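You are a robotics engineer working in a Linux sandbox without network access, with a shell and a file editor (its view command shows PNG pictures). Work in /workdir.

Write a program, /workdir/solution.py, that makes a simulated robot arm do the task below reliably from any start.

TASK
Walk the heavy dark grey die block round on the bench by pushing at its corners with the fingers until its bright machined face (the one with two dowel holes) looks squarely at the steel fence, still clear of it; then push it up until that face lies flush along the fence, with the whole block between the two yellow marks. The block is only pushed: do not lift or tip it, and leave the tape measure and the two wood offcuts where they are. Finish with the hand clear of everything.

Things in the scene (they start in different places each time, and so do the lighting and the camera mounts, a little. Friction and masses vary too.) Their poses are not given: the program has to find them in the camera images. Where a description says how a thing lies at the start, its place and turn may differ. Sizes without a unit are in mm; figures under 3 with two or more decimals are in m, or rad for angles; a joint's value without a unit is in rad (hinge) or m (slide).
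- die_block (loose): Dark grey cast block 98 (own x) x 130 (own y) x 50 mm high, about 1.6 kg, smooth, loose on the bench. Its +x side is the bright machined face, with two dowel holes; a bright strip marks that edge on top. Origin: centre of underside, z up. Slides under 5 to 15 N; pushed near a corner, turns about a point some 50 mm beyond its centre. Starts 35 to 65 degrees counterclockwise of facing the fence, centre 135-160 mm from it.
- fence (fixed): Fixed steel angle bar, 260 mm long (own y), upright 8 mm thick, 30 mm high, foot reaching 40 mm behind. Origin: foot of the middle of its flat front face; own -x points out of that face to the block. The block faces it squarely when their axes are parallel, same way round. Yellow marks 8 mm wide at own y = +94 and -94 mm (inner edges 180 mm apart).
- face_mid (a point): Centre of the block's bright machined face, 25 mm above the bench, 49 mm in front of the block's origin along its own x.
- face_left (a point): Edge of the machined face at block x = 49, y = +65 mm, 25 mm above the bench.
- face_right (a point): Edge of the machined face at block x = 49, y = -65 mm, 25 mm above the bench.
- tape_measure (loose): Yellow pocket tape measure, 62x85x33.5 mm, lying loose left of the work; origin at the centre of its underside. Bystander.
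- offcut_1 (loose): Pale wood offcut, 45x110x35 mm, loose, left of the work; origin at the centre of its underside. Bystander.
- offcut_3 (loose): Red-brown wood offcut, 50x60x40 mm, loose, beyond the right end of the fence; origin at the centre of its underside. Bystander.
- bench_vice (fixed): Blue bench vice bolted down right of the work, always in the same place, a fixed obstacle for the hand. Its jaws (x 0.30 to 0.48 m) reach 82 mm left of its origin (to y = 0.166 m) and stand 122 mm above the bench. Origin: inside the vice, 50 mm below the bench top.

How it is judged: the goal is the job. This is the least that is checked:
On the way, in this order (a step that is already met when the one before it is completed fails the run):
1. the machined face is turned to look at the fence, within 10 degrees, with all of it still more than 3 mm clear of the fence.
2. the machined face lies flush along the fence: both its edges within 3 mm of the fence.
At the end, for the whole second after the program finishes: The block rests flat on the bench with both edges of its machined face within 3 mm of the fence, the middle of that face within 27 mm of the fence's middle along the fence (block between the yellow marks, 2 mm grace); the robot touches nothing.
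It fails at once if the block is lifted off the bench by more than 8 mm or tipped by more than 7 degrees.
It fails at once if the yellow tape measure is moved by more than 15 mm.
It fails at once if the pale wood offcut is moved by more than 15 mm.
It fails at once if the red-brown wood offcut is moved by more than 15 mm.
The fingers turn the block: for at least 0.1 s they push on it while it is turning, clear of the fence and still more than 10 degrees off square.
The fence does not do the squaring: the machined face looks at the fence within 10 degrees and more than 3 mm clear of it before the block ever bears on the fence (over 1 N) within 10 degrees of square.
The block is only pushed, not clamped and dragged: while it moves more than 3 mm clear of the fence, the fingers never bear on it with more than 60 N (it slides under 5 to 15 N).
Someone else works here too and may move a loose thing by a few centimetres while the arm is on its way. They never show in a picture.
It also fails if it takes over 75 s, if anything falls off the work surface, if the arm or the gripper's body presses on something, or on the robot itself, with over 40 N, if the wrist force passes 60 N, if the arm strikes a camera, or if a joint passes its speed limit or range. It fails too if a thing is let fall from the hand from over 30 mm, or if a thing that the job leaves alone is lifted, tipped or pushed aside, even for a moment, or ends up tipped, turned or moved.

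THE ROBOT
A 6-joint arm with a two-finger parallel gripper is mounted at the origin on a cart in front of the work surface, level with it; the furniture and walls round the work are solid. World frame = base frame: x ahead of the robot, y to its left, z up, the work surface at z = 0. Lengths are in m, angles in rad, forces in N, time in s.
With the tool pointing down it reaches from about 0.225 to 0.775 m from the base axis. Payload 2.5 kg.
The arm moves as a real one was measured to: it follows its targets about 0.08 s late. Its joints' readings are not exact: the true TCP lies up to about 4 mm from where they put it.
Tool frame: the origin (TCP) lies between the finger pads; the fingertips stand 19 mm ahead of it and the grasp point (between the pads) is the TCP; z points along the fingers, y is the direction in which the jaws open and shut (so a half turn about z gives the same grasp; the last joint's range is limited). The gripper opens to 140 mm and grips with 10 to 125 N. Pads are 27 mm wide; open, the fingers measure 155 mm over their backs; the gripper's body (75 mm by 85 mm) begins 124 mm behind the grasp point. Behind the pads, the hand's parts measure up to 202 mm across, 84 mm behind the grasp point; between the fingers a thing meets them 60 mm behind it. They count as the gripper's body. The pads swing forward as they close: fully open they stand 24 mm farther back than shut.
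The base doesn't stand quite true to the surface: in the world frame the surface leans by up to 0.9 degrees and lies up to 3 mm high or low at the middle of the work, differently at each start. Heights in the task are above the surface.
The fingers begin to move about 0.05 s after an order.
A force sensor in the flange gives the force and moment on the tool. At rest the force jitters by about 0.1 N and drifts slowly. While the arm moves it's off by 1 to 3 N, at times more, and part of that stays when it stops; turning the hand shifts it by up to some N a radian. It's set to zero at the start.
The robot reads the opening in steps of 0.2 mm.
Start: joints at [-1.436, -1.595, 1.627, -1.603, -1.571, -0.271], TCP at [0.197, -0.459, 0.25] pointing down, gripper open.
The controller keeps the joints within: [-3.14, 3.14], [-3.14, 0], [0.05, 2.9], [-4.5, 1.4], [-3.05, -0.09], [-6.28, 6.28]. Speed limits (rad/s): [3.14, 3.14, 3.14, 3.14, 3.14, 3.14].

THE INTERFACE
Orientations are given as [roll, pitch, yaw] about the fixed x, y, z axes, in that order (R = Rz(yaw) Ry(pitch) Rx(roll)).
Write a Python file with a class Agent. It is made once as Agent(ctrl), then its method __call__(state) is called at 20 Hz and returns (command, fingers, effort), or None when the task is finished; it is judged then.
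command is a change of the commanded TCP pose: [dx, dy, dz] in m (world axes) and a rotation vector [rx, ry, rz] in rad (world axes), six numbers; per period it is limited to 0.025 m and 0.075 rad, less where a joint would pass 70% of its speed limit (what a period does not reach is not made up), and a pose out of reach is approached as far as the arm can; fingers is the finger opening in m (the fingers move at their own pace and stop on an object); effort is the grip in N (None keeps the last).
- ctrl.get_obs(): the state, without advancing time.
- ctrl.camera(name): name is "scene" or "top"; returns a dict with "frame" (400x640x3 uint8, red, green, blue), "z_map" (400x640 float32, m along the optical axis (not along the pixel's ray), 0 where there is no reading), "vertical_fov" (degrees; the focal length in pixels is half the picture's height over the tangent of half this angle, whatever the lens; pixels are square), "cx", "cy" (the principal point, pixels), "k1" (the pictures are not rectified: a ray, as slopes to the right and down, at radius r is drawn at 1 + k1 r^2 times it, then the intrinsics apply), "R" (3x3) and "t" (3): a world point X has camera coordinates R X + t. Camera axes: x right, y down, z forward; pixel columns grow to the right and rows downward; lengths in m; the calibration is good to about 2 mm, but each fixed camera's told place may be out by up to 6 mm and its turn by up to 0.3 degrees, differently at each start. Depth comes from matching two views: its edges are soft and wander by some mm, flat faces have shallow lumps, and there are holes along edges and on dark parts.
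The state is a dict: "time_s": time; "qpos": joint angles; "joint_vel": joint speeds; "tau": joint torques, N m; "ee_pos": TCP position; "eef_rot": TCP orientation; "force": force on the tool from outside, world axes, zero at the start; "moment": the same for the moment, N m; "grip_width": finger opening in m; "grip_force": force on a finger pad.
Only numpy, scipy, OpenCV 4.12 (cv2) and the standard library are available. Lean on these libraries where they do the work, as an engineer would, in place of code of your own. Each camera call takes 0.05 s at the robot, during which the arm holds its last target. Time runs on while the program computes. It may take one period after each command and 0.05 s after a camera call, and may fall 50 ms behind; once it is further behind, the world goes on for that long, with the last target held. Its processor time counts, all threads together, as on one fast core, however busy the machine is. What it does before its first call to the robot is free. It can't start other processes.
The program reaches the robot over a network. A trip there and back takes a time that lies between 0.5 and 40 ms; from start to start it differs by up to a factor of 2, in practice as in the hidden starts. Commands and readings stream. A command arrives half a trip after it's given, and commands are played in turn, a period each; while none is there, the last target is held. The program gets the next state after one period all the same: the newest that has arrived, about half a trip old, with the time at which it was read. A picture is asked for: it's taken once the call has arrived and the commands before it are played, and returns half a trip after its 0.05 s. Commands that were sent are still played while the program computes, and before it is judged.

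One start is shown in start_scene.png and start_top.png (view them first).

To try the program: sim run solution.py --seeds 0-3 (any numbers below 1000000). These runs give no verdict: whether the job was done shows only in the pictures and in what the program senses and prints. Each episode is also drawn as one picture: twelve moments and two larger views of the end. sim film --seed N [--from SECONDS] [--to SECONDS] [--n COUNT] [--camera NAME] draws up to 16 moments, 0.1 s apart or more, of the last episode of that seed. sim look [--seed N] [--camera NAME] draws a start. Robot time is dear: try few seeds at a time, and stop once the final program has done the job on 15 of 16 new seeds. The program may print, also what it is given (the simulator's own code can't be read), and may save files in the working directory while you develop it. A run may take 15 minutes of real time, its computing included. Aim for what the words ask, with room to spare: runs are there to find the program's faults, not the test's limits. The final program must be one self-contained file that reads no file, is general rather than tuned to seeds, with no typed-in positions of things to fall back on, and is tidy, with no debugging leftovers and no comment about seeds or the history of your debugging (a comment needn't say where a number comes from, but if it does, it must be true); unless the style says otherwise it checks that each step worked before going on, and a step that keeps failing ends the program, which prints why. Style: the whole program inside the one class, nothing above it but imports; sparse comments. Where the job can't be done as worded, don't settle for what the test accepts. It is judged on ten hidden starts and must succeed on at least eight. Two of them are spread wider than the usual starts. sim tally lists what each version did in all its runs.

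View /workdir/start_scene.png

View /workdir/start_top.png

```bash
cd /workdir; ls -la; sim --help; sim run --help; sim look --help; sim film --help; python3 -V; nproc
```

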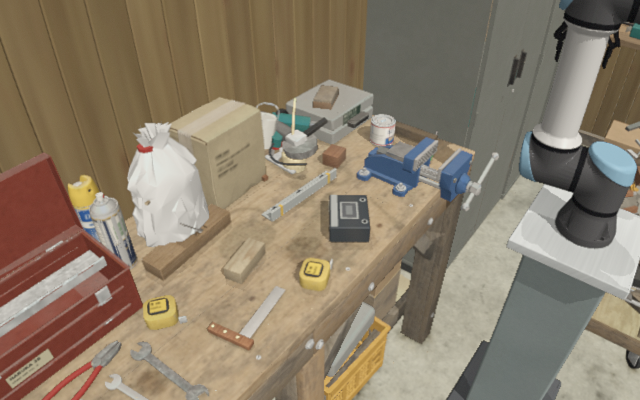

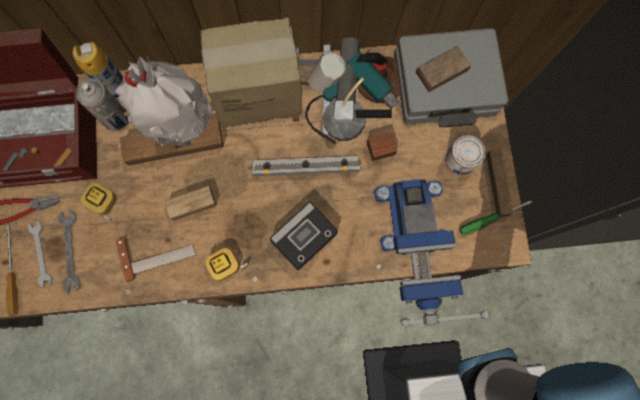

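```text
total 772
drwxr-xr-x  3 agent agent   4096 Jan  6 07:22 .
drwxr-xr-x 23 root  root    4096 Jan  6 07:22 ..
drwxr-xr-x  2 agent agent   4096 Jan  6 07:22 pics
-rw-r--r--  1 agent agent 355609 Jan  1  1970 start_scene.png
-rw-r--r--  1 agent agent 420624 Jan  1  1970 start_top.png
usage: sim [-h] {run,look,film,tally} ...

positional arguments:
  {run,look,film,tally}

options:
  -h, --help            show this help message and exit
usage: sim run [-h] [--seeds SEEDS] [--film] program

positional arguments:
  program

options:
  -h, --help     show this help message and exit
  --seeds SEEDS
  --film
usage: sim look [-h] [--seed SEED] [--camera CAMERA]

options:
  -h, --help       show this help message and exit
  --seed SEED
  --camera CAMERA
usage: sim film [-h] [--seed SEED] [--from START] [--to STOP] [--n N]
                [--camera CAMERA]

options:
  -h, --help       show this help message and exit
  --seed SEED
  --from START
  --to STOP
  --n N
  --camera CAMERA
Python 3.13.15
4
```

```bash
cd /workdir; mkdir -p data; cat > grab.py <<'E'
import numpy as np, pickle, time, os
class Agent:
    def __init__(s, ctrl): s.c=ctrl
    def __call__(s, st):
        d={'st':st}
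        for n in ('top','scene'):
            d[n]=[s.c.camera(n) for _ in range(3)]
        k=len(os.listdir('/workdir/data'))
        pickle.dump(d,open('/workdir/data/d%02d_%d.pkl'%(k,os.getpid()),'wb'))
        print(k,st, {a:b for a,b in d['top'][0].items() if a not in('frame','z_map')}, {a:b for a,b in d['scene'][0].items() if a not in('frame','z_map')})
        return None
E
sim run grab.py --seeds 0-7; ls data pics
```

```text
seed 0: ran (1.64 s)
  peaks (forces smoothed over 0.04 s; joint_speed as a share of its limit): {'wrist_N': 0.04, 'joint_speed': 0.0}
  printed:
    2 {'time_s': 0.0, 'qpos': array([-1.436304, -1.5945  ,  1.6272  , -1.6035  , -1.5708  , -0.271308]), 'joint_vel': array([ 0.00139835, -0.00095302, -0.0019854 , -0.00099759, -0.00213925,
            0.00021748]), 'tau': array([-1.05642140e-01, -2.22223548e+01, -2.37256926e+01, -2.71569668e+00,
            1.46917008e-03,  2.11466782e-02]), 'ee_pos': array([ 0.19738104, -0.45940084,  0.25019886]), 'eef_rot': array([ 3.14158813e+00, -2.55445470e-06, -1.16499600e+00]), 'force': array([0., 0., 0.]), 'moment': array([-4.76335004e-05, -6.70218568e-04,  4.05422182e-04]), 'grip_force': 0.0, 'grip_width': 0.14007} {'vertical_fov': 39.165794207061325, 'cx': 309.4277898951589, 'cy': 197.79705537607362, 'k1': -0.012189496816462276, 'R': array([[-0.00433536, -0.99996429, -0.00725481],
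           [-0.97781963,  0.00575834, -0.20936954],
           [ 0.20940384,  0.0061862 , -0.97780968]]), 't': array([0.37602483, 0.58566202, 1.21377498])} {'vertical_fov': 45.49574411347985, 'cx': 314.8725595343217, 'cy': 200.326596556014, 'k1': -0.11671431549333515, 'R': array([[-0.81648622, -0.57684572, -0.02447991],
           [-0.36098393,  0.54312018, -0.758097  ],
           [ 0.45060055, -0.6101389 , -0.65168218]]), 't': array([0.65667061, 0.03284661, 1.18760311])}
seed 1: ran (1.64 s)
  peaks (forces smoothed over 0.04 s; joint_speed as a share of its limit): {'wrist_N': 0.04, 'joint_speed': 0.0}
  printed:
    1 {'time_s': 0.0, 'qpos': array([-1.436304, -1.5945  ,  1.6272  , -1.6035  , -1.5708  , -0.271296]), 'joint_vel': array([-0.00038005,  0.00037013, -0.00143977, -0.00104865,  0.00272544,
            0.00171651]), 'tau': array([  0.33046841, -22.61254343, -23.67903258,  -2.69345958,
             0.08555228,   0.04941116]), 'ee_pos': array([ 0.19738104, -0.45940084,  0.25019886]), 'eef_rot': array([ 3.14158813e+00, -2.55450898e-06, -1.16500800e+00]), 'force': array([0., 0., 0.]), 'moment': array([0.00776821, 0.00517851, 0.00292715]), 'grip_force': 0.0, 'grip_width': 0.14007} {'vertical_fov': 39.165794207061325, 'cx': 309.4277898951589, 'cy': 197.79705537607362, 'k1': -0.012189496816462276, 'R': array([[-0.01894176, -0.99981132,  0.00430556],
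           [-0.98466137,  0.01790735, -0.17355491],
           [ 0.17344506, -0.00752695, -0.98481478]]), 't': array([0.36712747, 0.55107532, 1.23256844])} {'vertical_fov': 45.49574411347985, 'cx': 314.8725595343217, 'cy': 200.326596556014, 'k1': -0.11671431549333515, 'R': array([[-0.78875989, -0.61467222,  0.00599176],
           [-0.40450359,  0.51167834, -0.75799876],
           [ 0.46285492, -0.60030271, -0.65222847]]), 't': array([0.7089625 , 0.06464889, 1.18055363])}
seed 2: ran (1.67 s)
  peaks (forces smoothed over 0.04 s; joint_speed as a share of its limit): {'wrist_N': 0.02, 'joint_speed': 0.0}
  printed:
    0 {'time_s': 0.0, 'qpos': array([-1.436292, -1.5945  ,  1.6272  , -1.6035  , -1.5708  , -0.271296]), 'joint_vel': array([-0.00069538, -0.00104878,  0.00112636,  0.00109888,  0.00159408,
           -0.00133034]), 'tau': array([-2.04823146e-01, -2.22660125e+01, -2.37314683e+01, -2.71956884e+00,
            2.21541841e-04, -3.81888382e-02]), 'ee_pos': array([ 0.19738655, -0.45939847,  0.25019886]), 'eef_rot': array([ 3.14158813e+00, -2.55450898e-06, -1.16499600e+00]), 'force': array([0., 0., 0.]), 'moment': array([-0.00011925,  0.00112855,  0.00085103]), 'grip_force': 0.0, 'grip_width': 0.14007} {'vertical_fov': 39.165794207061325, 'cx': 309.4277898951589, 'cy': 197.79705537607362, 'k1': -0.012189496816462276, 'R': array([[-0.02446202, -0.99953332, -0.01829613],
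           [-0.97799438,  0.02771996, -0.20678153],
           [ 0.2071922 ,  0.01283522, -0.97821605]]), 't': array([0.37560795, 0.56163237, 1.23623872])} {'vertical_fov': 45.49574411347985, 'cx': 314.8725595343217, 'cy': 200.326596556014, 'k1': -0.11671431549333515, 'R': array([[-0.79478573, -0.60684721, -0.00721803],
           [-0.39286147,  0.52352181, -0.75603226],
           [ 0.46257487, -0.59804797, -0.65449455]]), 't': array([0.66810827, 0.05503251, 1.18201978])}
seed 3: ran (1.64 s)
  peaks (forces smoothed over 0.04 s; joint_speed as a share of its limit): {'wrist_N': 0.02, 'joint_speed': 0.0}
  printed:
    3 {'time_s': 0.0, 'qpos': array([-1.436292, -1.5945  ,  1.6272  , -1.6035  , -1.570788, -0.271296]), 'joint_vel': array([-0.00079525,  0.00086209,  0.00038052,  0.0005859 , -0.00050794,
           -0.00081744]), 'tau': array([-3.79334003e-01, -2.26746307e+01, -2.37222903e+01, -2.64515228e+00,
            3.69870374e-03, -7.58963196e-03]), 'ee_pos': array([ 0.19739042, -0.45939795,  0.25019886]), 'eef_rot': array([-3.14158562e+00, -5.77027209e-06, -1.16499600e+00]), 'force': array([0., 0., 0.]), 'moment': array([-0.00611548,  0.00095785,  0.00466199]), 'grip_force': 0.0, 'grip_width': 0.14007} {'vertical_fov': 39.165794207061325, 'cx': 309.4277898951589, 'cy': 197.79705537607362, 'k1': -0.012189496816462276, 'R': array([[-0.0121636 , -0.99987892, -0.00970542],
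           [-0.97824206,  0.01390965, -0.20699998],
           [ 0.20710991,  0.00697638, -0.97829281]]), 't': array([0.36817531, 0.56359865, 1.22861871])} {'vertical_fov': 45.49574411347985, 'cx': 314.8725595343217, 'cy': 200.326596556014, 'k1': -0.11671431549333515, 'R': array([[-0.78369084, -0.62114083,  0.00356913],
           [-0.4013935 ,  0.50203469, -0.76605772],
           [ 0.4740379 , -0.60178504, -0.64276187]]), 't': array([0.68473941, 0.07123253, 1.18088372])}
seed 4: ran (1.65 s)
  peaks (forces smoothed over 0.04 s; joint_speed as a share of its limit): {'wrist_N': 0.03, 'joint_speed': 0.0}
  printed:
    6 {'time_s': 0.0, 'qpos': array([-1.436304, -1.5945  ,  1.6272  , -1.6035  , -1.5708  , -0.271296]), 'joint_vel': array([-0.00021588,  0.00059588, -0.0006729 , -0.0011324 , -0.00154352,
            0.00057509]), 'tau': array([ 2.71642973e-01, -2.27985248e+01, -2.37150301e+01, -2.67703256e+00,
           -2.20556757e-02, -2.90750198e-02]), 'ee_pos': array([ 0.19738104, -0.45940084,  0.25019886]), 'eef_rot': array([ 3.14158813e+00, -2.55450898e-06, -1.16500800e+00]), 'force': array([0., 0., 0.]), 'moment': array([ 0.00108484, -0.00202901,  0.00949477]), 'grip_force': 0.0, 'grip_width': 0.14007} {'vertical_fov': 39.165794207061325, 'cx': 309.4277898951589, 'cy': 197.79705537607362, 'k1': -0.012189496816462276, 'R': array([[-0.07211626, -0.99739229, -0.00280497],
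           [-0.97659224,  0.07118316, -0.20297919],
           [ 0.20264955, -0.01189879, -0.97917903]]), 't': array([0.39379181, 0.5645477 , 1.21631266])} {'vertical_fov': 45.49574411347985, 'cx': 314.8725595343217, 'cy': 200.326596556014, 'k1': -0.11671431549333515, 'R': array([[-0.79615133, -0.6049034 ,  0.01532752],
           [-0.40517491,  0.51412038, -0.75598513],
           [ 0.44941779, -0.60808889, -0.65440931]]), 't': array([0.68769955, 0.07074049, 1.21217189])}
seed 5: ran (1.64 s)
  peaks (forces smoothed over 0.04 s; joint_speed as a share of its limit): {'wrist_N': 0.04, 'joint_speed': 0.0}
  printed:
    4 {'time_s': 0.0, 'qpos': array([-1.436292, -1.5945  ,  1.6272  , -1.6035  , -1.5708  , -0.271308]), 'joint_vel': array([ 6.98798312e-04,  2.43466816e-03, -7.03046554e-04, -2.54052432e-03,
            1.15344393e-03,  4.01292641e-05]), 'tau': array([ -0.19737396, -22.28151595, -23.80311147,  -2.67957428,
            -0.05647538,   0.02470419]), 'ee_pos': array([ 0.19738655, -0.45939847,  0.25019886]), 'eef_rot': array([ 3.14158813e+00, -2.55445470e-06, -1.16498400e+00]), 'force': array([0., 0., 0.]), 'moment': array([-0.00913768, -0.00321382, -0.00077957]), 'grip_force': 0.0, 'grip_width': 0.14007} {'vertical_fov': 39.165794207061325, 'cx': 309.4277898951589, 'cy': 197.79705537607362, 'k1': -0.012189496816462276, 'R': array([[-0.03645359, -0.99920012, -0.01643921],
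           [-0.97566418,  0.0391445 , -0.21574781],
           [ 0.21621875,  0.00817437, -0.97631073]]), 't': array([0.37903752, 0.56284835, 1.23216796])} {'vertical_fov': 45.49574411347985, 'cx': 314.8725595343217, 'cy': 200.326596556014, 'k1': -0.11671431549333515, 'R': array([[-0.79058688, -0.61212278, -0.01667588],
           [-0.37768001,  0.50886661, -0.77357131],
           [ 0.48200642, -0.60527719, -0.63348981]]), 't': array([0.70843953, 0.07433574, 1.1791492 ])}
seed 6: ran (1.67 s)
  peaks (forces smoothed over 0.04 s; joint_speed as a share of its limit): {'wrist_N': 0.02, 'joint_speed': 0.0}
  printed:
    5 {'time_s': 0.0, 'qpos': array([-1.436304, -1.5945  ,  1.6272  , -1.6035  , -1.5708  , -0.271296]), 'joint_vel': array([-1.18246647e-03,  2.04742445e-03,  2.25390367e-05, -9.45465102e-04,
           -3.26631560e-04,  4.30668274e-04]), 'tau': array([ 1.91317875e-01, -2.25692570e+01, -2.37196329e+01, -2.63769837e+00,
            7.83416270e-02,  2.36951728e-02]), 'ee_pos': array([ 0.19738104, -0.45940084,  0.25019886]), 'eef_rot': array([ 3.14158813e+00, -2.55450898e-06, -1.16500800e+00]), 'force': array([0., 0., 0.]), 'moment': array([ 0.00113021, -0.00611508,  0.00421657]), 'grip_force': 0.0, 'grip_width': 0.14007} {'vertical_fov': 39.165794207061325, 'cx': 309.4277898951589, 'cy': 197.79705537607362, 'k1': -0.012189496816462276, 'R': array([[ 0.05824999, -0.99829537,  0.00364484],
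           [-0.98002139, -0.05787845, -0.19028441],
           [ 0.190171  ,  0.00751204, -0.98172224]]), 't': array([0.31758388, 0.5861817 , 1.25012532])} {'vertical_fov': 45.49574411347985, 'cx': 314.8725595343217, 'cy': 200.326596556014, 'k1': -0.11671431549333515, 'R': array([[-0.80770994, -0.58948283, -0.01070721],
           [-0.37633696,  0.52946689, -0.76028633],
           [ 0.45384485, -0.61006131, -0.64949985]]), 't': array([0.69985512, 0.06270671, 1.21082301])}
seed 7: ran (1.66 s)
  peaks (forces smoothed over 0.04 s; joint_speed as a share of its limit): {'wrist_N': 0.02, 'joint_speed': 0.0}
  printed:
    7 {'time_s': 0.0, 'qpos': array([-1.436304, -1.5945  ,  1.6272  , -1.603512, -1.5708  , -0.271308]), 'joint_vel': array([-0.00115167, -0.00021282,  0.00052461,  0.0002124 ,  0.00206132,
           -0.00114917]), 'tau': array([ -0.3379889 , -22.2027084 , -23.77988389,  -2.6006245 ,
            -0.0491976 ,  -0.07377386]), 'ee_pos': array([ 0.19738156, -0.4594047 ,  0.25020006]), 'eef_rot': array([ 3.14158491e+00, -1.41155089e-05, -1.16499600e+00]), 'force': array([0., 0., 0.]), 'moment': array([ 0.00720616, -0.00251176, -0.00665348]), 'grip_force': 0.0, 'grip_width': 0.14007} {'vertical_fov': 39.165794207061325, 'cx': 309.4277898951589, 'cy': 197.79705537607362, 'k1': -0.012189496816462276, 'R': array([[-0.01559997, -0.99980309,  0.01226489],
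           [-0.97955408,  0.01282109, -0.20077207],
           [ 0.20057529, -0.01514616, -0.9795612 ]]), 't': array([0.34730073, 0.56201396, 1.2175027 ])} {'vertical_fov': 45.49574411347985, 'cx': 314.8725595343217, 'cy': 200.326596556014, 'k1': -0.11671431549333515, 'R': array([[-0.79179434, -0.61036248, -0.02278966],
           [-0.3685607 ,  0.50720415, -0.77904234],
           [ 0.48705722, -0.60844194, -0.62655699]]), 't': array([0.67775621, 0.07539089, 1.17307239])}
8 run
data:
d00_876.pkl
d01_875.pkl
d02_873.pkl
d03_874.pkl
d04_912.pkl
d05_915.pkl
d06_909.pkl
d07_918.pkl

pics:
```

```bash
cd /workdir; cat > view.py <<'E'
import numpy as np, cv2, pickle, glob
def proj(c,P):
    Q=P@c['R'].T+c['t']; x=Q[...,:2]/Q[...,2:]; r2=(x**2).sum(-1,keepdims=True)
    f=200/np.tan(np.radians(c['vertical_fov'])/2)
    return x*(1+c['k1']*r2)*f+[c['cx'],c['cy']]
def cloud(c):
    f=200/np.tan(np.radians(c['vertical_fov'])/2)
    v,u=np.mgrid[:400,:640]; d=np.stack([(u-c['cx'])/f,(v-c['cy'])/f],-1); x=d.copy()
    for _ in range(8): x=d/(1+c['k1']*(x**2).sum(-1,keepdims=True))
    z=c['z_map'][...,None]; Q=np.concatenate([x*z,z],-1)
    return (Q-c['t'])@c['R']
if __name__=='__main__':
  rows=[]
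  for fn in sorted(glob.glob('data/d0*.pkl')):
    d=pickle.load(open(fn,'rb')); row=[]
    X,Y=np.meshgrid(np.arange(.75,.27,-.001),np.arange(.62,.12,-.001),indexing='ij')
    for n in('top','scene'):
        c=d[n][0]; uv=proj(c,np.stack([X,Y,X*0+.04],-1)).astype(np.float32)
        row.append(cv2.remap(c['frame'][...,::-1].copy(),uv[...,0],uv[...,1],cv2.INTER_CUBIC))
        h=cloud(c)[...,2]; im=cv2.applyColorMap(np.clip((h+.01)/.08*255,0,255).astype(np.uint8),cv2.COLORMAP_TURBO); im[c['z_map']==0]=0
        row.append(cv2.remap(im,uv[...,0],uv[...,1],cv2.INTER_NEAREST))
    rows.append(np.hstack(row))
  cv2.imwrite('a.png',np.vstack(rows[:4]));cv2.imwrite('b.png',np.vstack(rows[4:]))
E
python3 view.py
```

View /workdir/a.png

View /workdir/b.png

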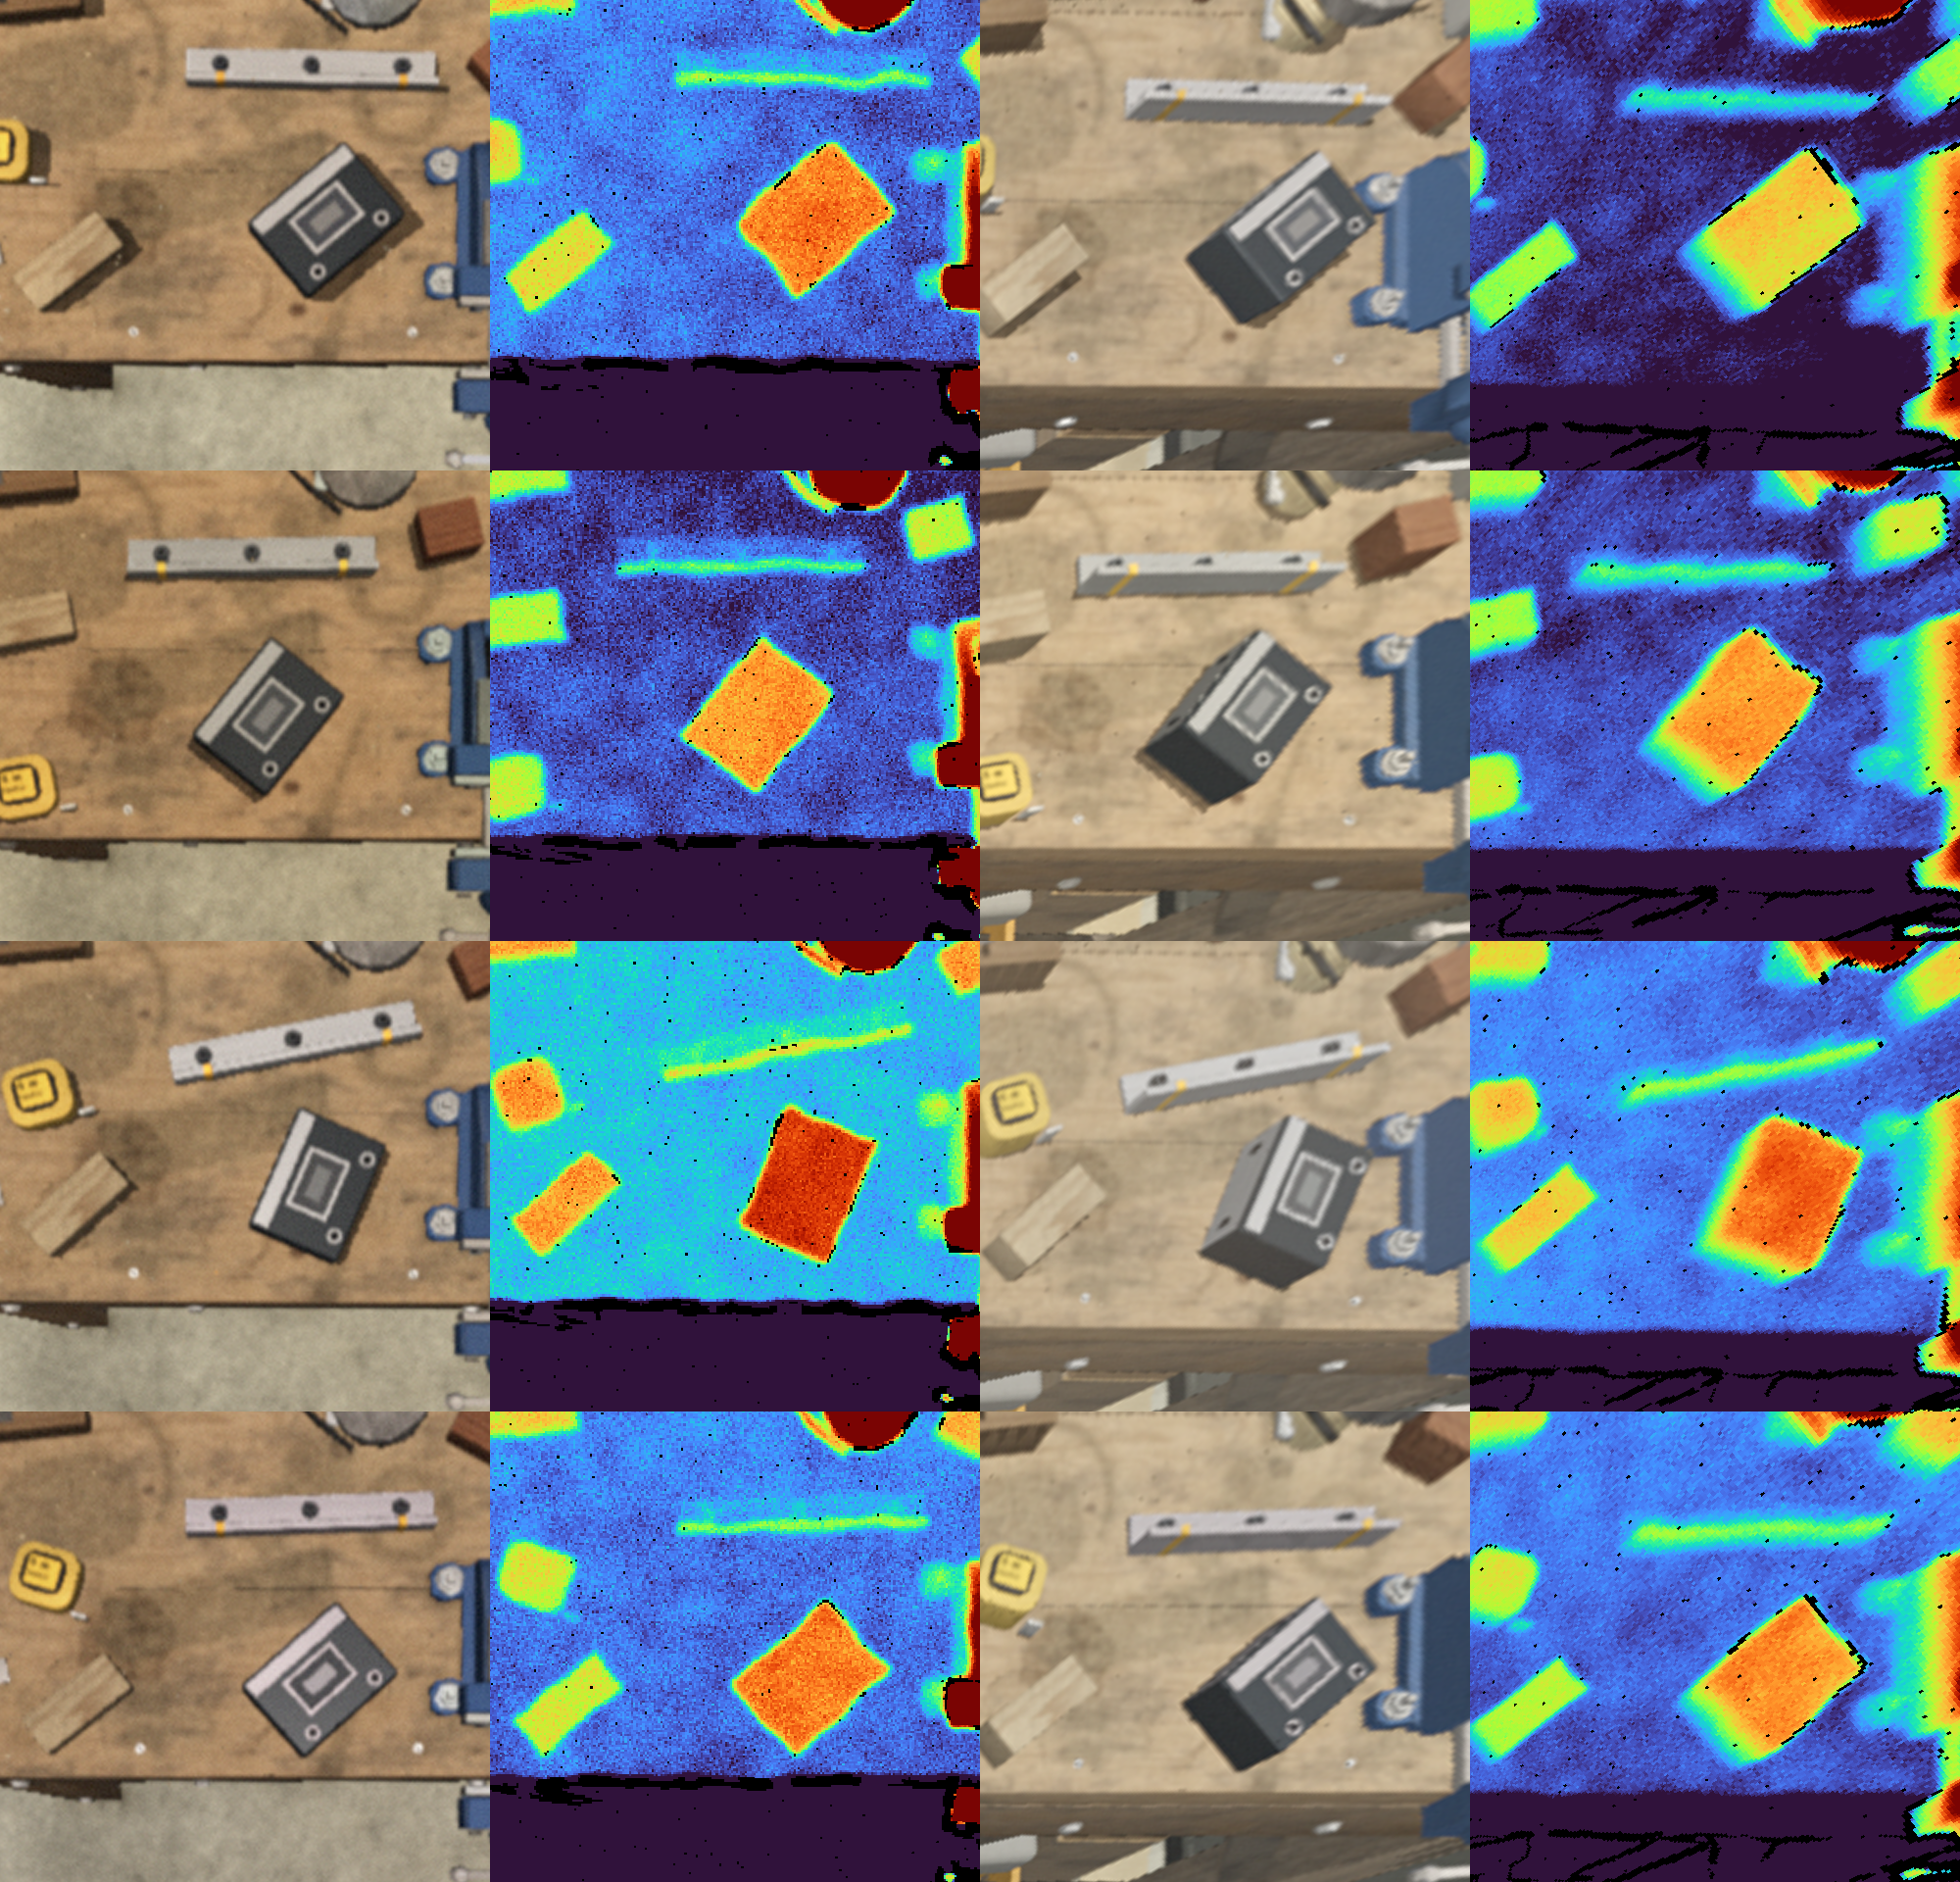

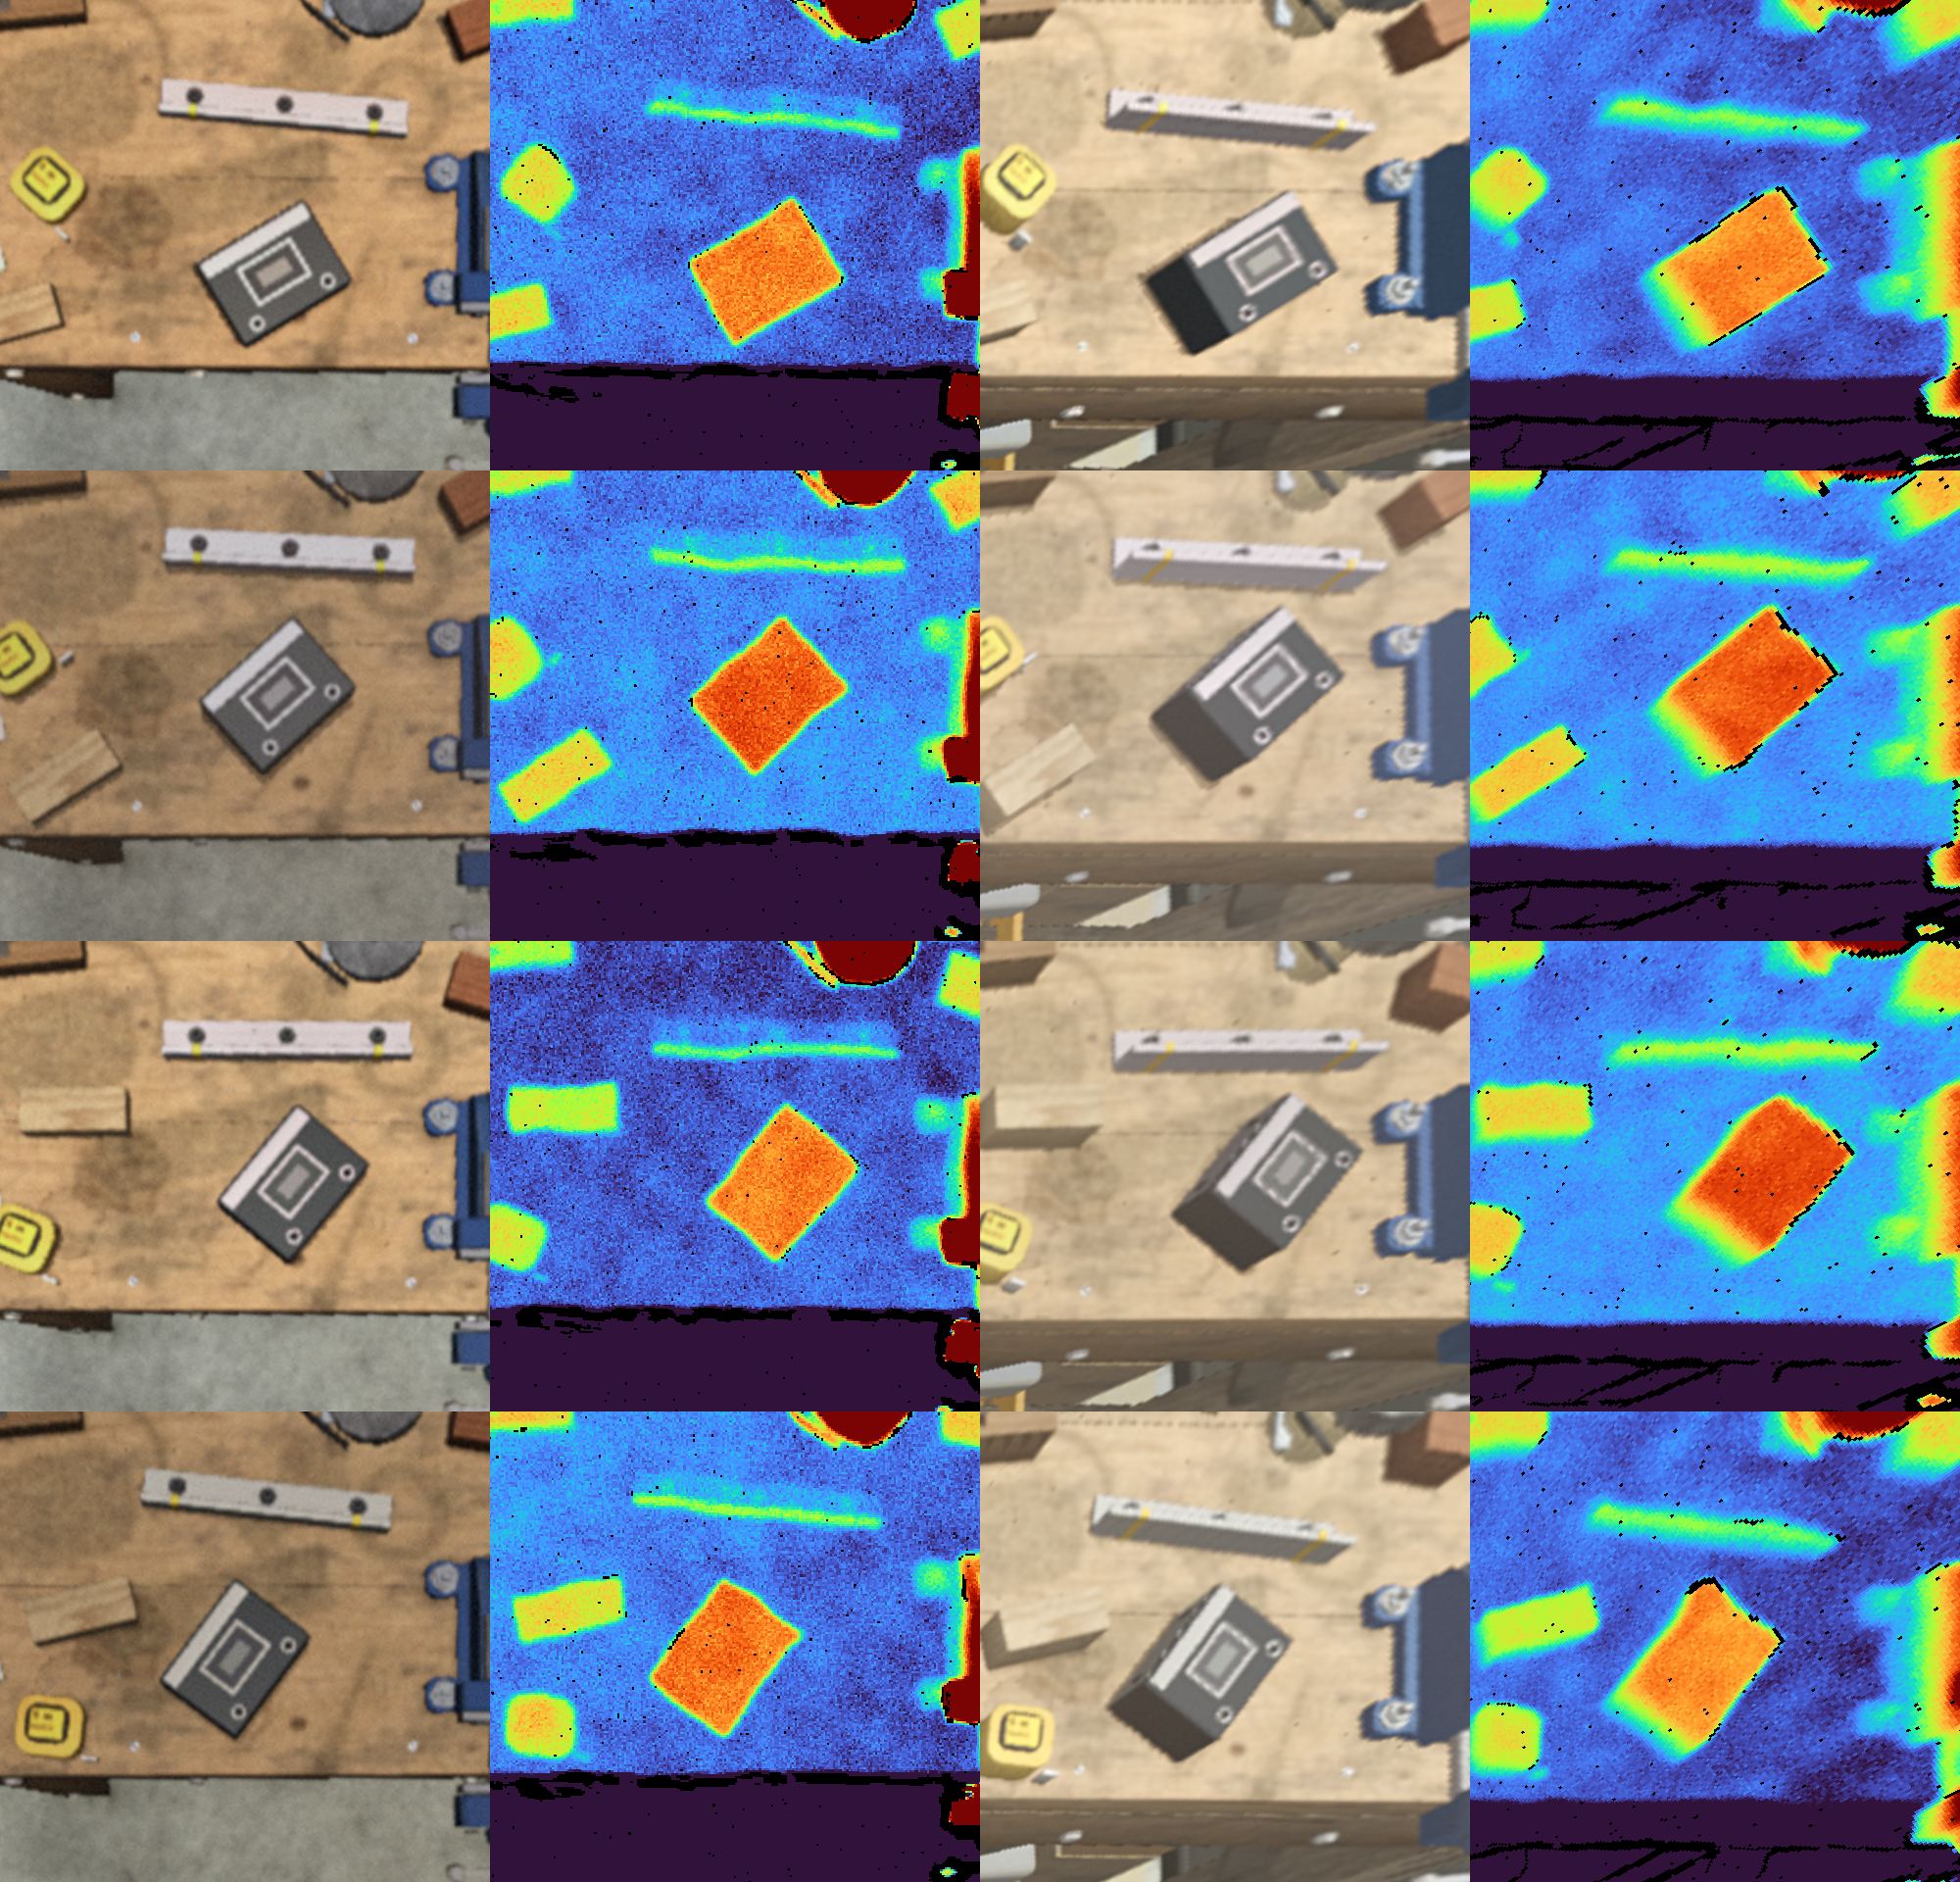

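```bash
cd /workdir; cat > tmpl.py <<'E'
from view import *
from scipy.optimize import least_squares
ims=[];fs=[]
for fn in sorted(glob.glob('data/d0*.pkl')):
    d=pickle.load(open(fn,'rb'))
    for n in ('top','scene'):
        c=d[n][0]; P=cloud(c)
        m=(c['z_map']>0)&(abs(P[...,2])<.02)&(P[...,0]>.4)&(P[...,0]<.72)&(P[...,1]>.18)&(P[...,1]<.6)
        p=P[m][::3]; A=np.c_[p[:,0]-.5,p[:,1]-.33,np.ones(len(p))]
        pl=least_squares(lambda w:A@w-p[:,2],np.zeros(3),loss='cauchy',f_scale=.002).x
        H=P[...,2]-((P[...,0]-.5)*pl[0]+(P[...,1]-.33)*pl[1]+pl[2])
        m=((H>.04)&(H<.06)&(c['z_map']>0)&(P[...,0]>.35)&(P[...,0]<.66)&(P[...,1]>.2)&(P[...,1]<.47)).astype(np.uint8)
        k,l,s,_=cv2.connectedComponentsWithStats(m); b=l==1+s[1:,4].argmax()
        (x,y),(w,h),a=cv2.minAreaRect((P[b][:,:2]*1000).astype(np.float32))
        if w>h:a+=90
        a=np.radians((a+45)%180-45)
        print(fn,n,np.round(pl*1000,1),np.round([x,y,w,h,np.degrees(a),np.median(H[b])*1000],1))
        u,v=np.meshgrid(np.arange(-60,60.1,.5),np.arange(-75,75.1,.5))
        X=(x+u*np.cos(a)-v*np.sin(a))/1000;Y=(y+u*np.sin(a)+v*np.cos(a))/1000
        uv=proj(c,np.stack([X,Y,(X-.5)*pl[0]+(Y-.33)*pl[1]+pl[2]+.05],-1)).astype(np.float32)
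        ims.append(cv2.remap(c['frame'][...,::-1].copy(),uv[...,0],uv[...,1],cv2.INTER_CUBIC))
g=[cv2.cvtColor(i,cv2.COLOR_BGR2GRAY).astype(np.float32) for i in ims]
Ws=[]
ref=g[0][26:-26,26:-26]
for i in g:
    W=np.float32([[1,0,26],[0,1,26]]); cc,W=cv2.findTransformECC(ref,i,W,cv2.MOTION_EUCLIDEAN,(3,50,1e-5),None,5); W[:,2]-=W[:,:2]@[26,26]; Ws.append(W)
M=np.linalg.inv(np.vstack([np.mean(Ws[::2],0),[0,0,1]]))
al=[cv2.warpAffine(i,W@M,i.shape[1::-1],flags=cv2.WARP_INVERSE_MAP|cv2.INTER_CUBIC) for i,W in zip(ims,Ws)]
mt=np.mean(al[::2],0);ms=np.mean(al[1::2],0)
cv2.imwrite('a.png',np.vstack([np.hstack(al[::2]),np.hstack(al[1::2]),cv2.resize(np.hstack([mt,ms]),(241*8,301*4)).astype(np.uint8)]))
np.save('mt.npy',mt);np.save('ms.npy',ms)
E
python3 tmpl.py
python3 - <<'E'
import sys; sys.path.insert(0,'/workdir')
from view import *
o=[]
for fn in sorted(glob.glob('/workdir/data/d0*.pkl'))[::2]:
    d=pickle.load(open(fn,'rb'));c=d['top'][0];o.append(cv2.resize(c['frame'][135:265,225:385,::-1],None,fx=5,fy=5,interpolation=cv2.INTER_NEAREST))
cv2.imwrite('/workdir/b.png',np.vstack([np.hstack(o[:2]),np.hstack(o[2:])]))
E
```

View /workdir/a.png

View /workdir/b.png

```text
data/d00_876.pkl top [ 7.  11.4 -0. ] [528.6 288.8 102.6 132.   40.2  50.3]
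data/d00_876.pkl scene [ 7.4 13.3 -8.5] [524.9 291.   96.6 149.   39.6  49.1]
data/d01_875.pkl top [-9.   1.4 -2.7] [501.5 345.7  96.5 127.6  52.3  49.7]
data/d01_875.pkl scene [-13.4   1.2  -2.5] [508.6 341.8 100.9 139.2  51.8  49.3]
data/d02_873.pkl top [ 1.6  5.6 10.4] [499.6 297.1  94.6 129.4  68.9  49.2]
data/d02_873.pkl scene [-3.5 13.9  2.1] [489.5 298.5 104.4 136.6  67.   50.1]
data/d03_874.pkl top [10.9 -1.2  1.1] [477.7 293.9  97.4 128.8  41.9  49.6]
data/d03_874.pkl scene [18.  -0.1 -0.9] [478.9 304.  100.7 137.   41.8  49.2]
data/d04_912.pkl top [ 1.3 11.2 -0.1] [472.7 339.7  94.9 128.7  31.5  49.6]
data/d04_912.pkl scene [-0.2  9.4 -0.2] [479.6 341.5  97.4 142.9  31.3  49. ]
data/d05_915.pkl top [-7.8 -2.7  5. ] [520.8 336.6  98.4 126.8  42.5  49.3]
data/d05_915.pkl scene [-8.3 -0.2  5.5] [526.5 341.1  98.8 137.8  42.   48.6]
data/d06_909.pkl top [-8.9 -3.4 -0.5] [503.4 321.8  98.1 128.7  49.7  50.1]
data/d06_909.pkl scene [-8.  -6.6  6.8] [507.  322.7 101.6 135.6  51.3  49.1]
data/d07_918.pkl top [11.8 12.7  0.5] [500.2 381.4  95.8 130.6  53.2  49.8]
data/d07_918.pkl scene [ 4.5 13.9 -2.3] [491.9 384.8  99.2 139.6  53.8  49.2]
```

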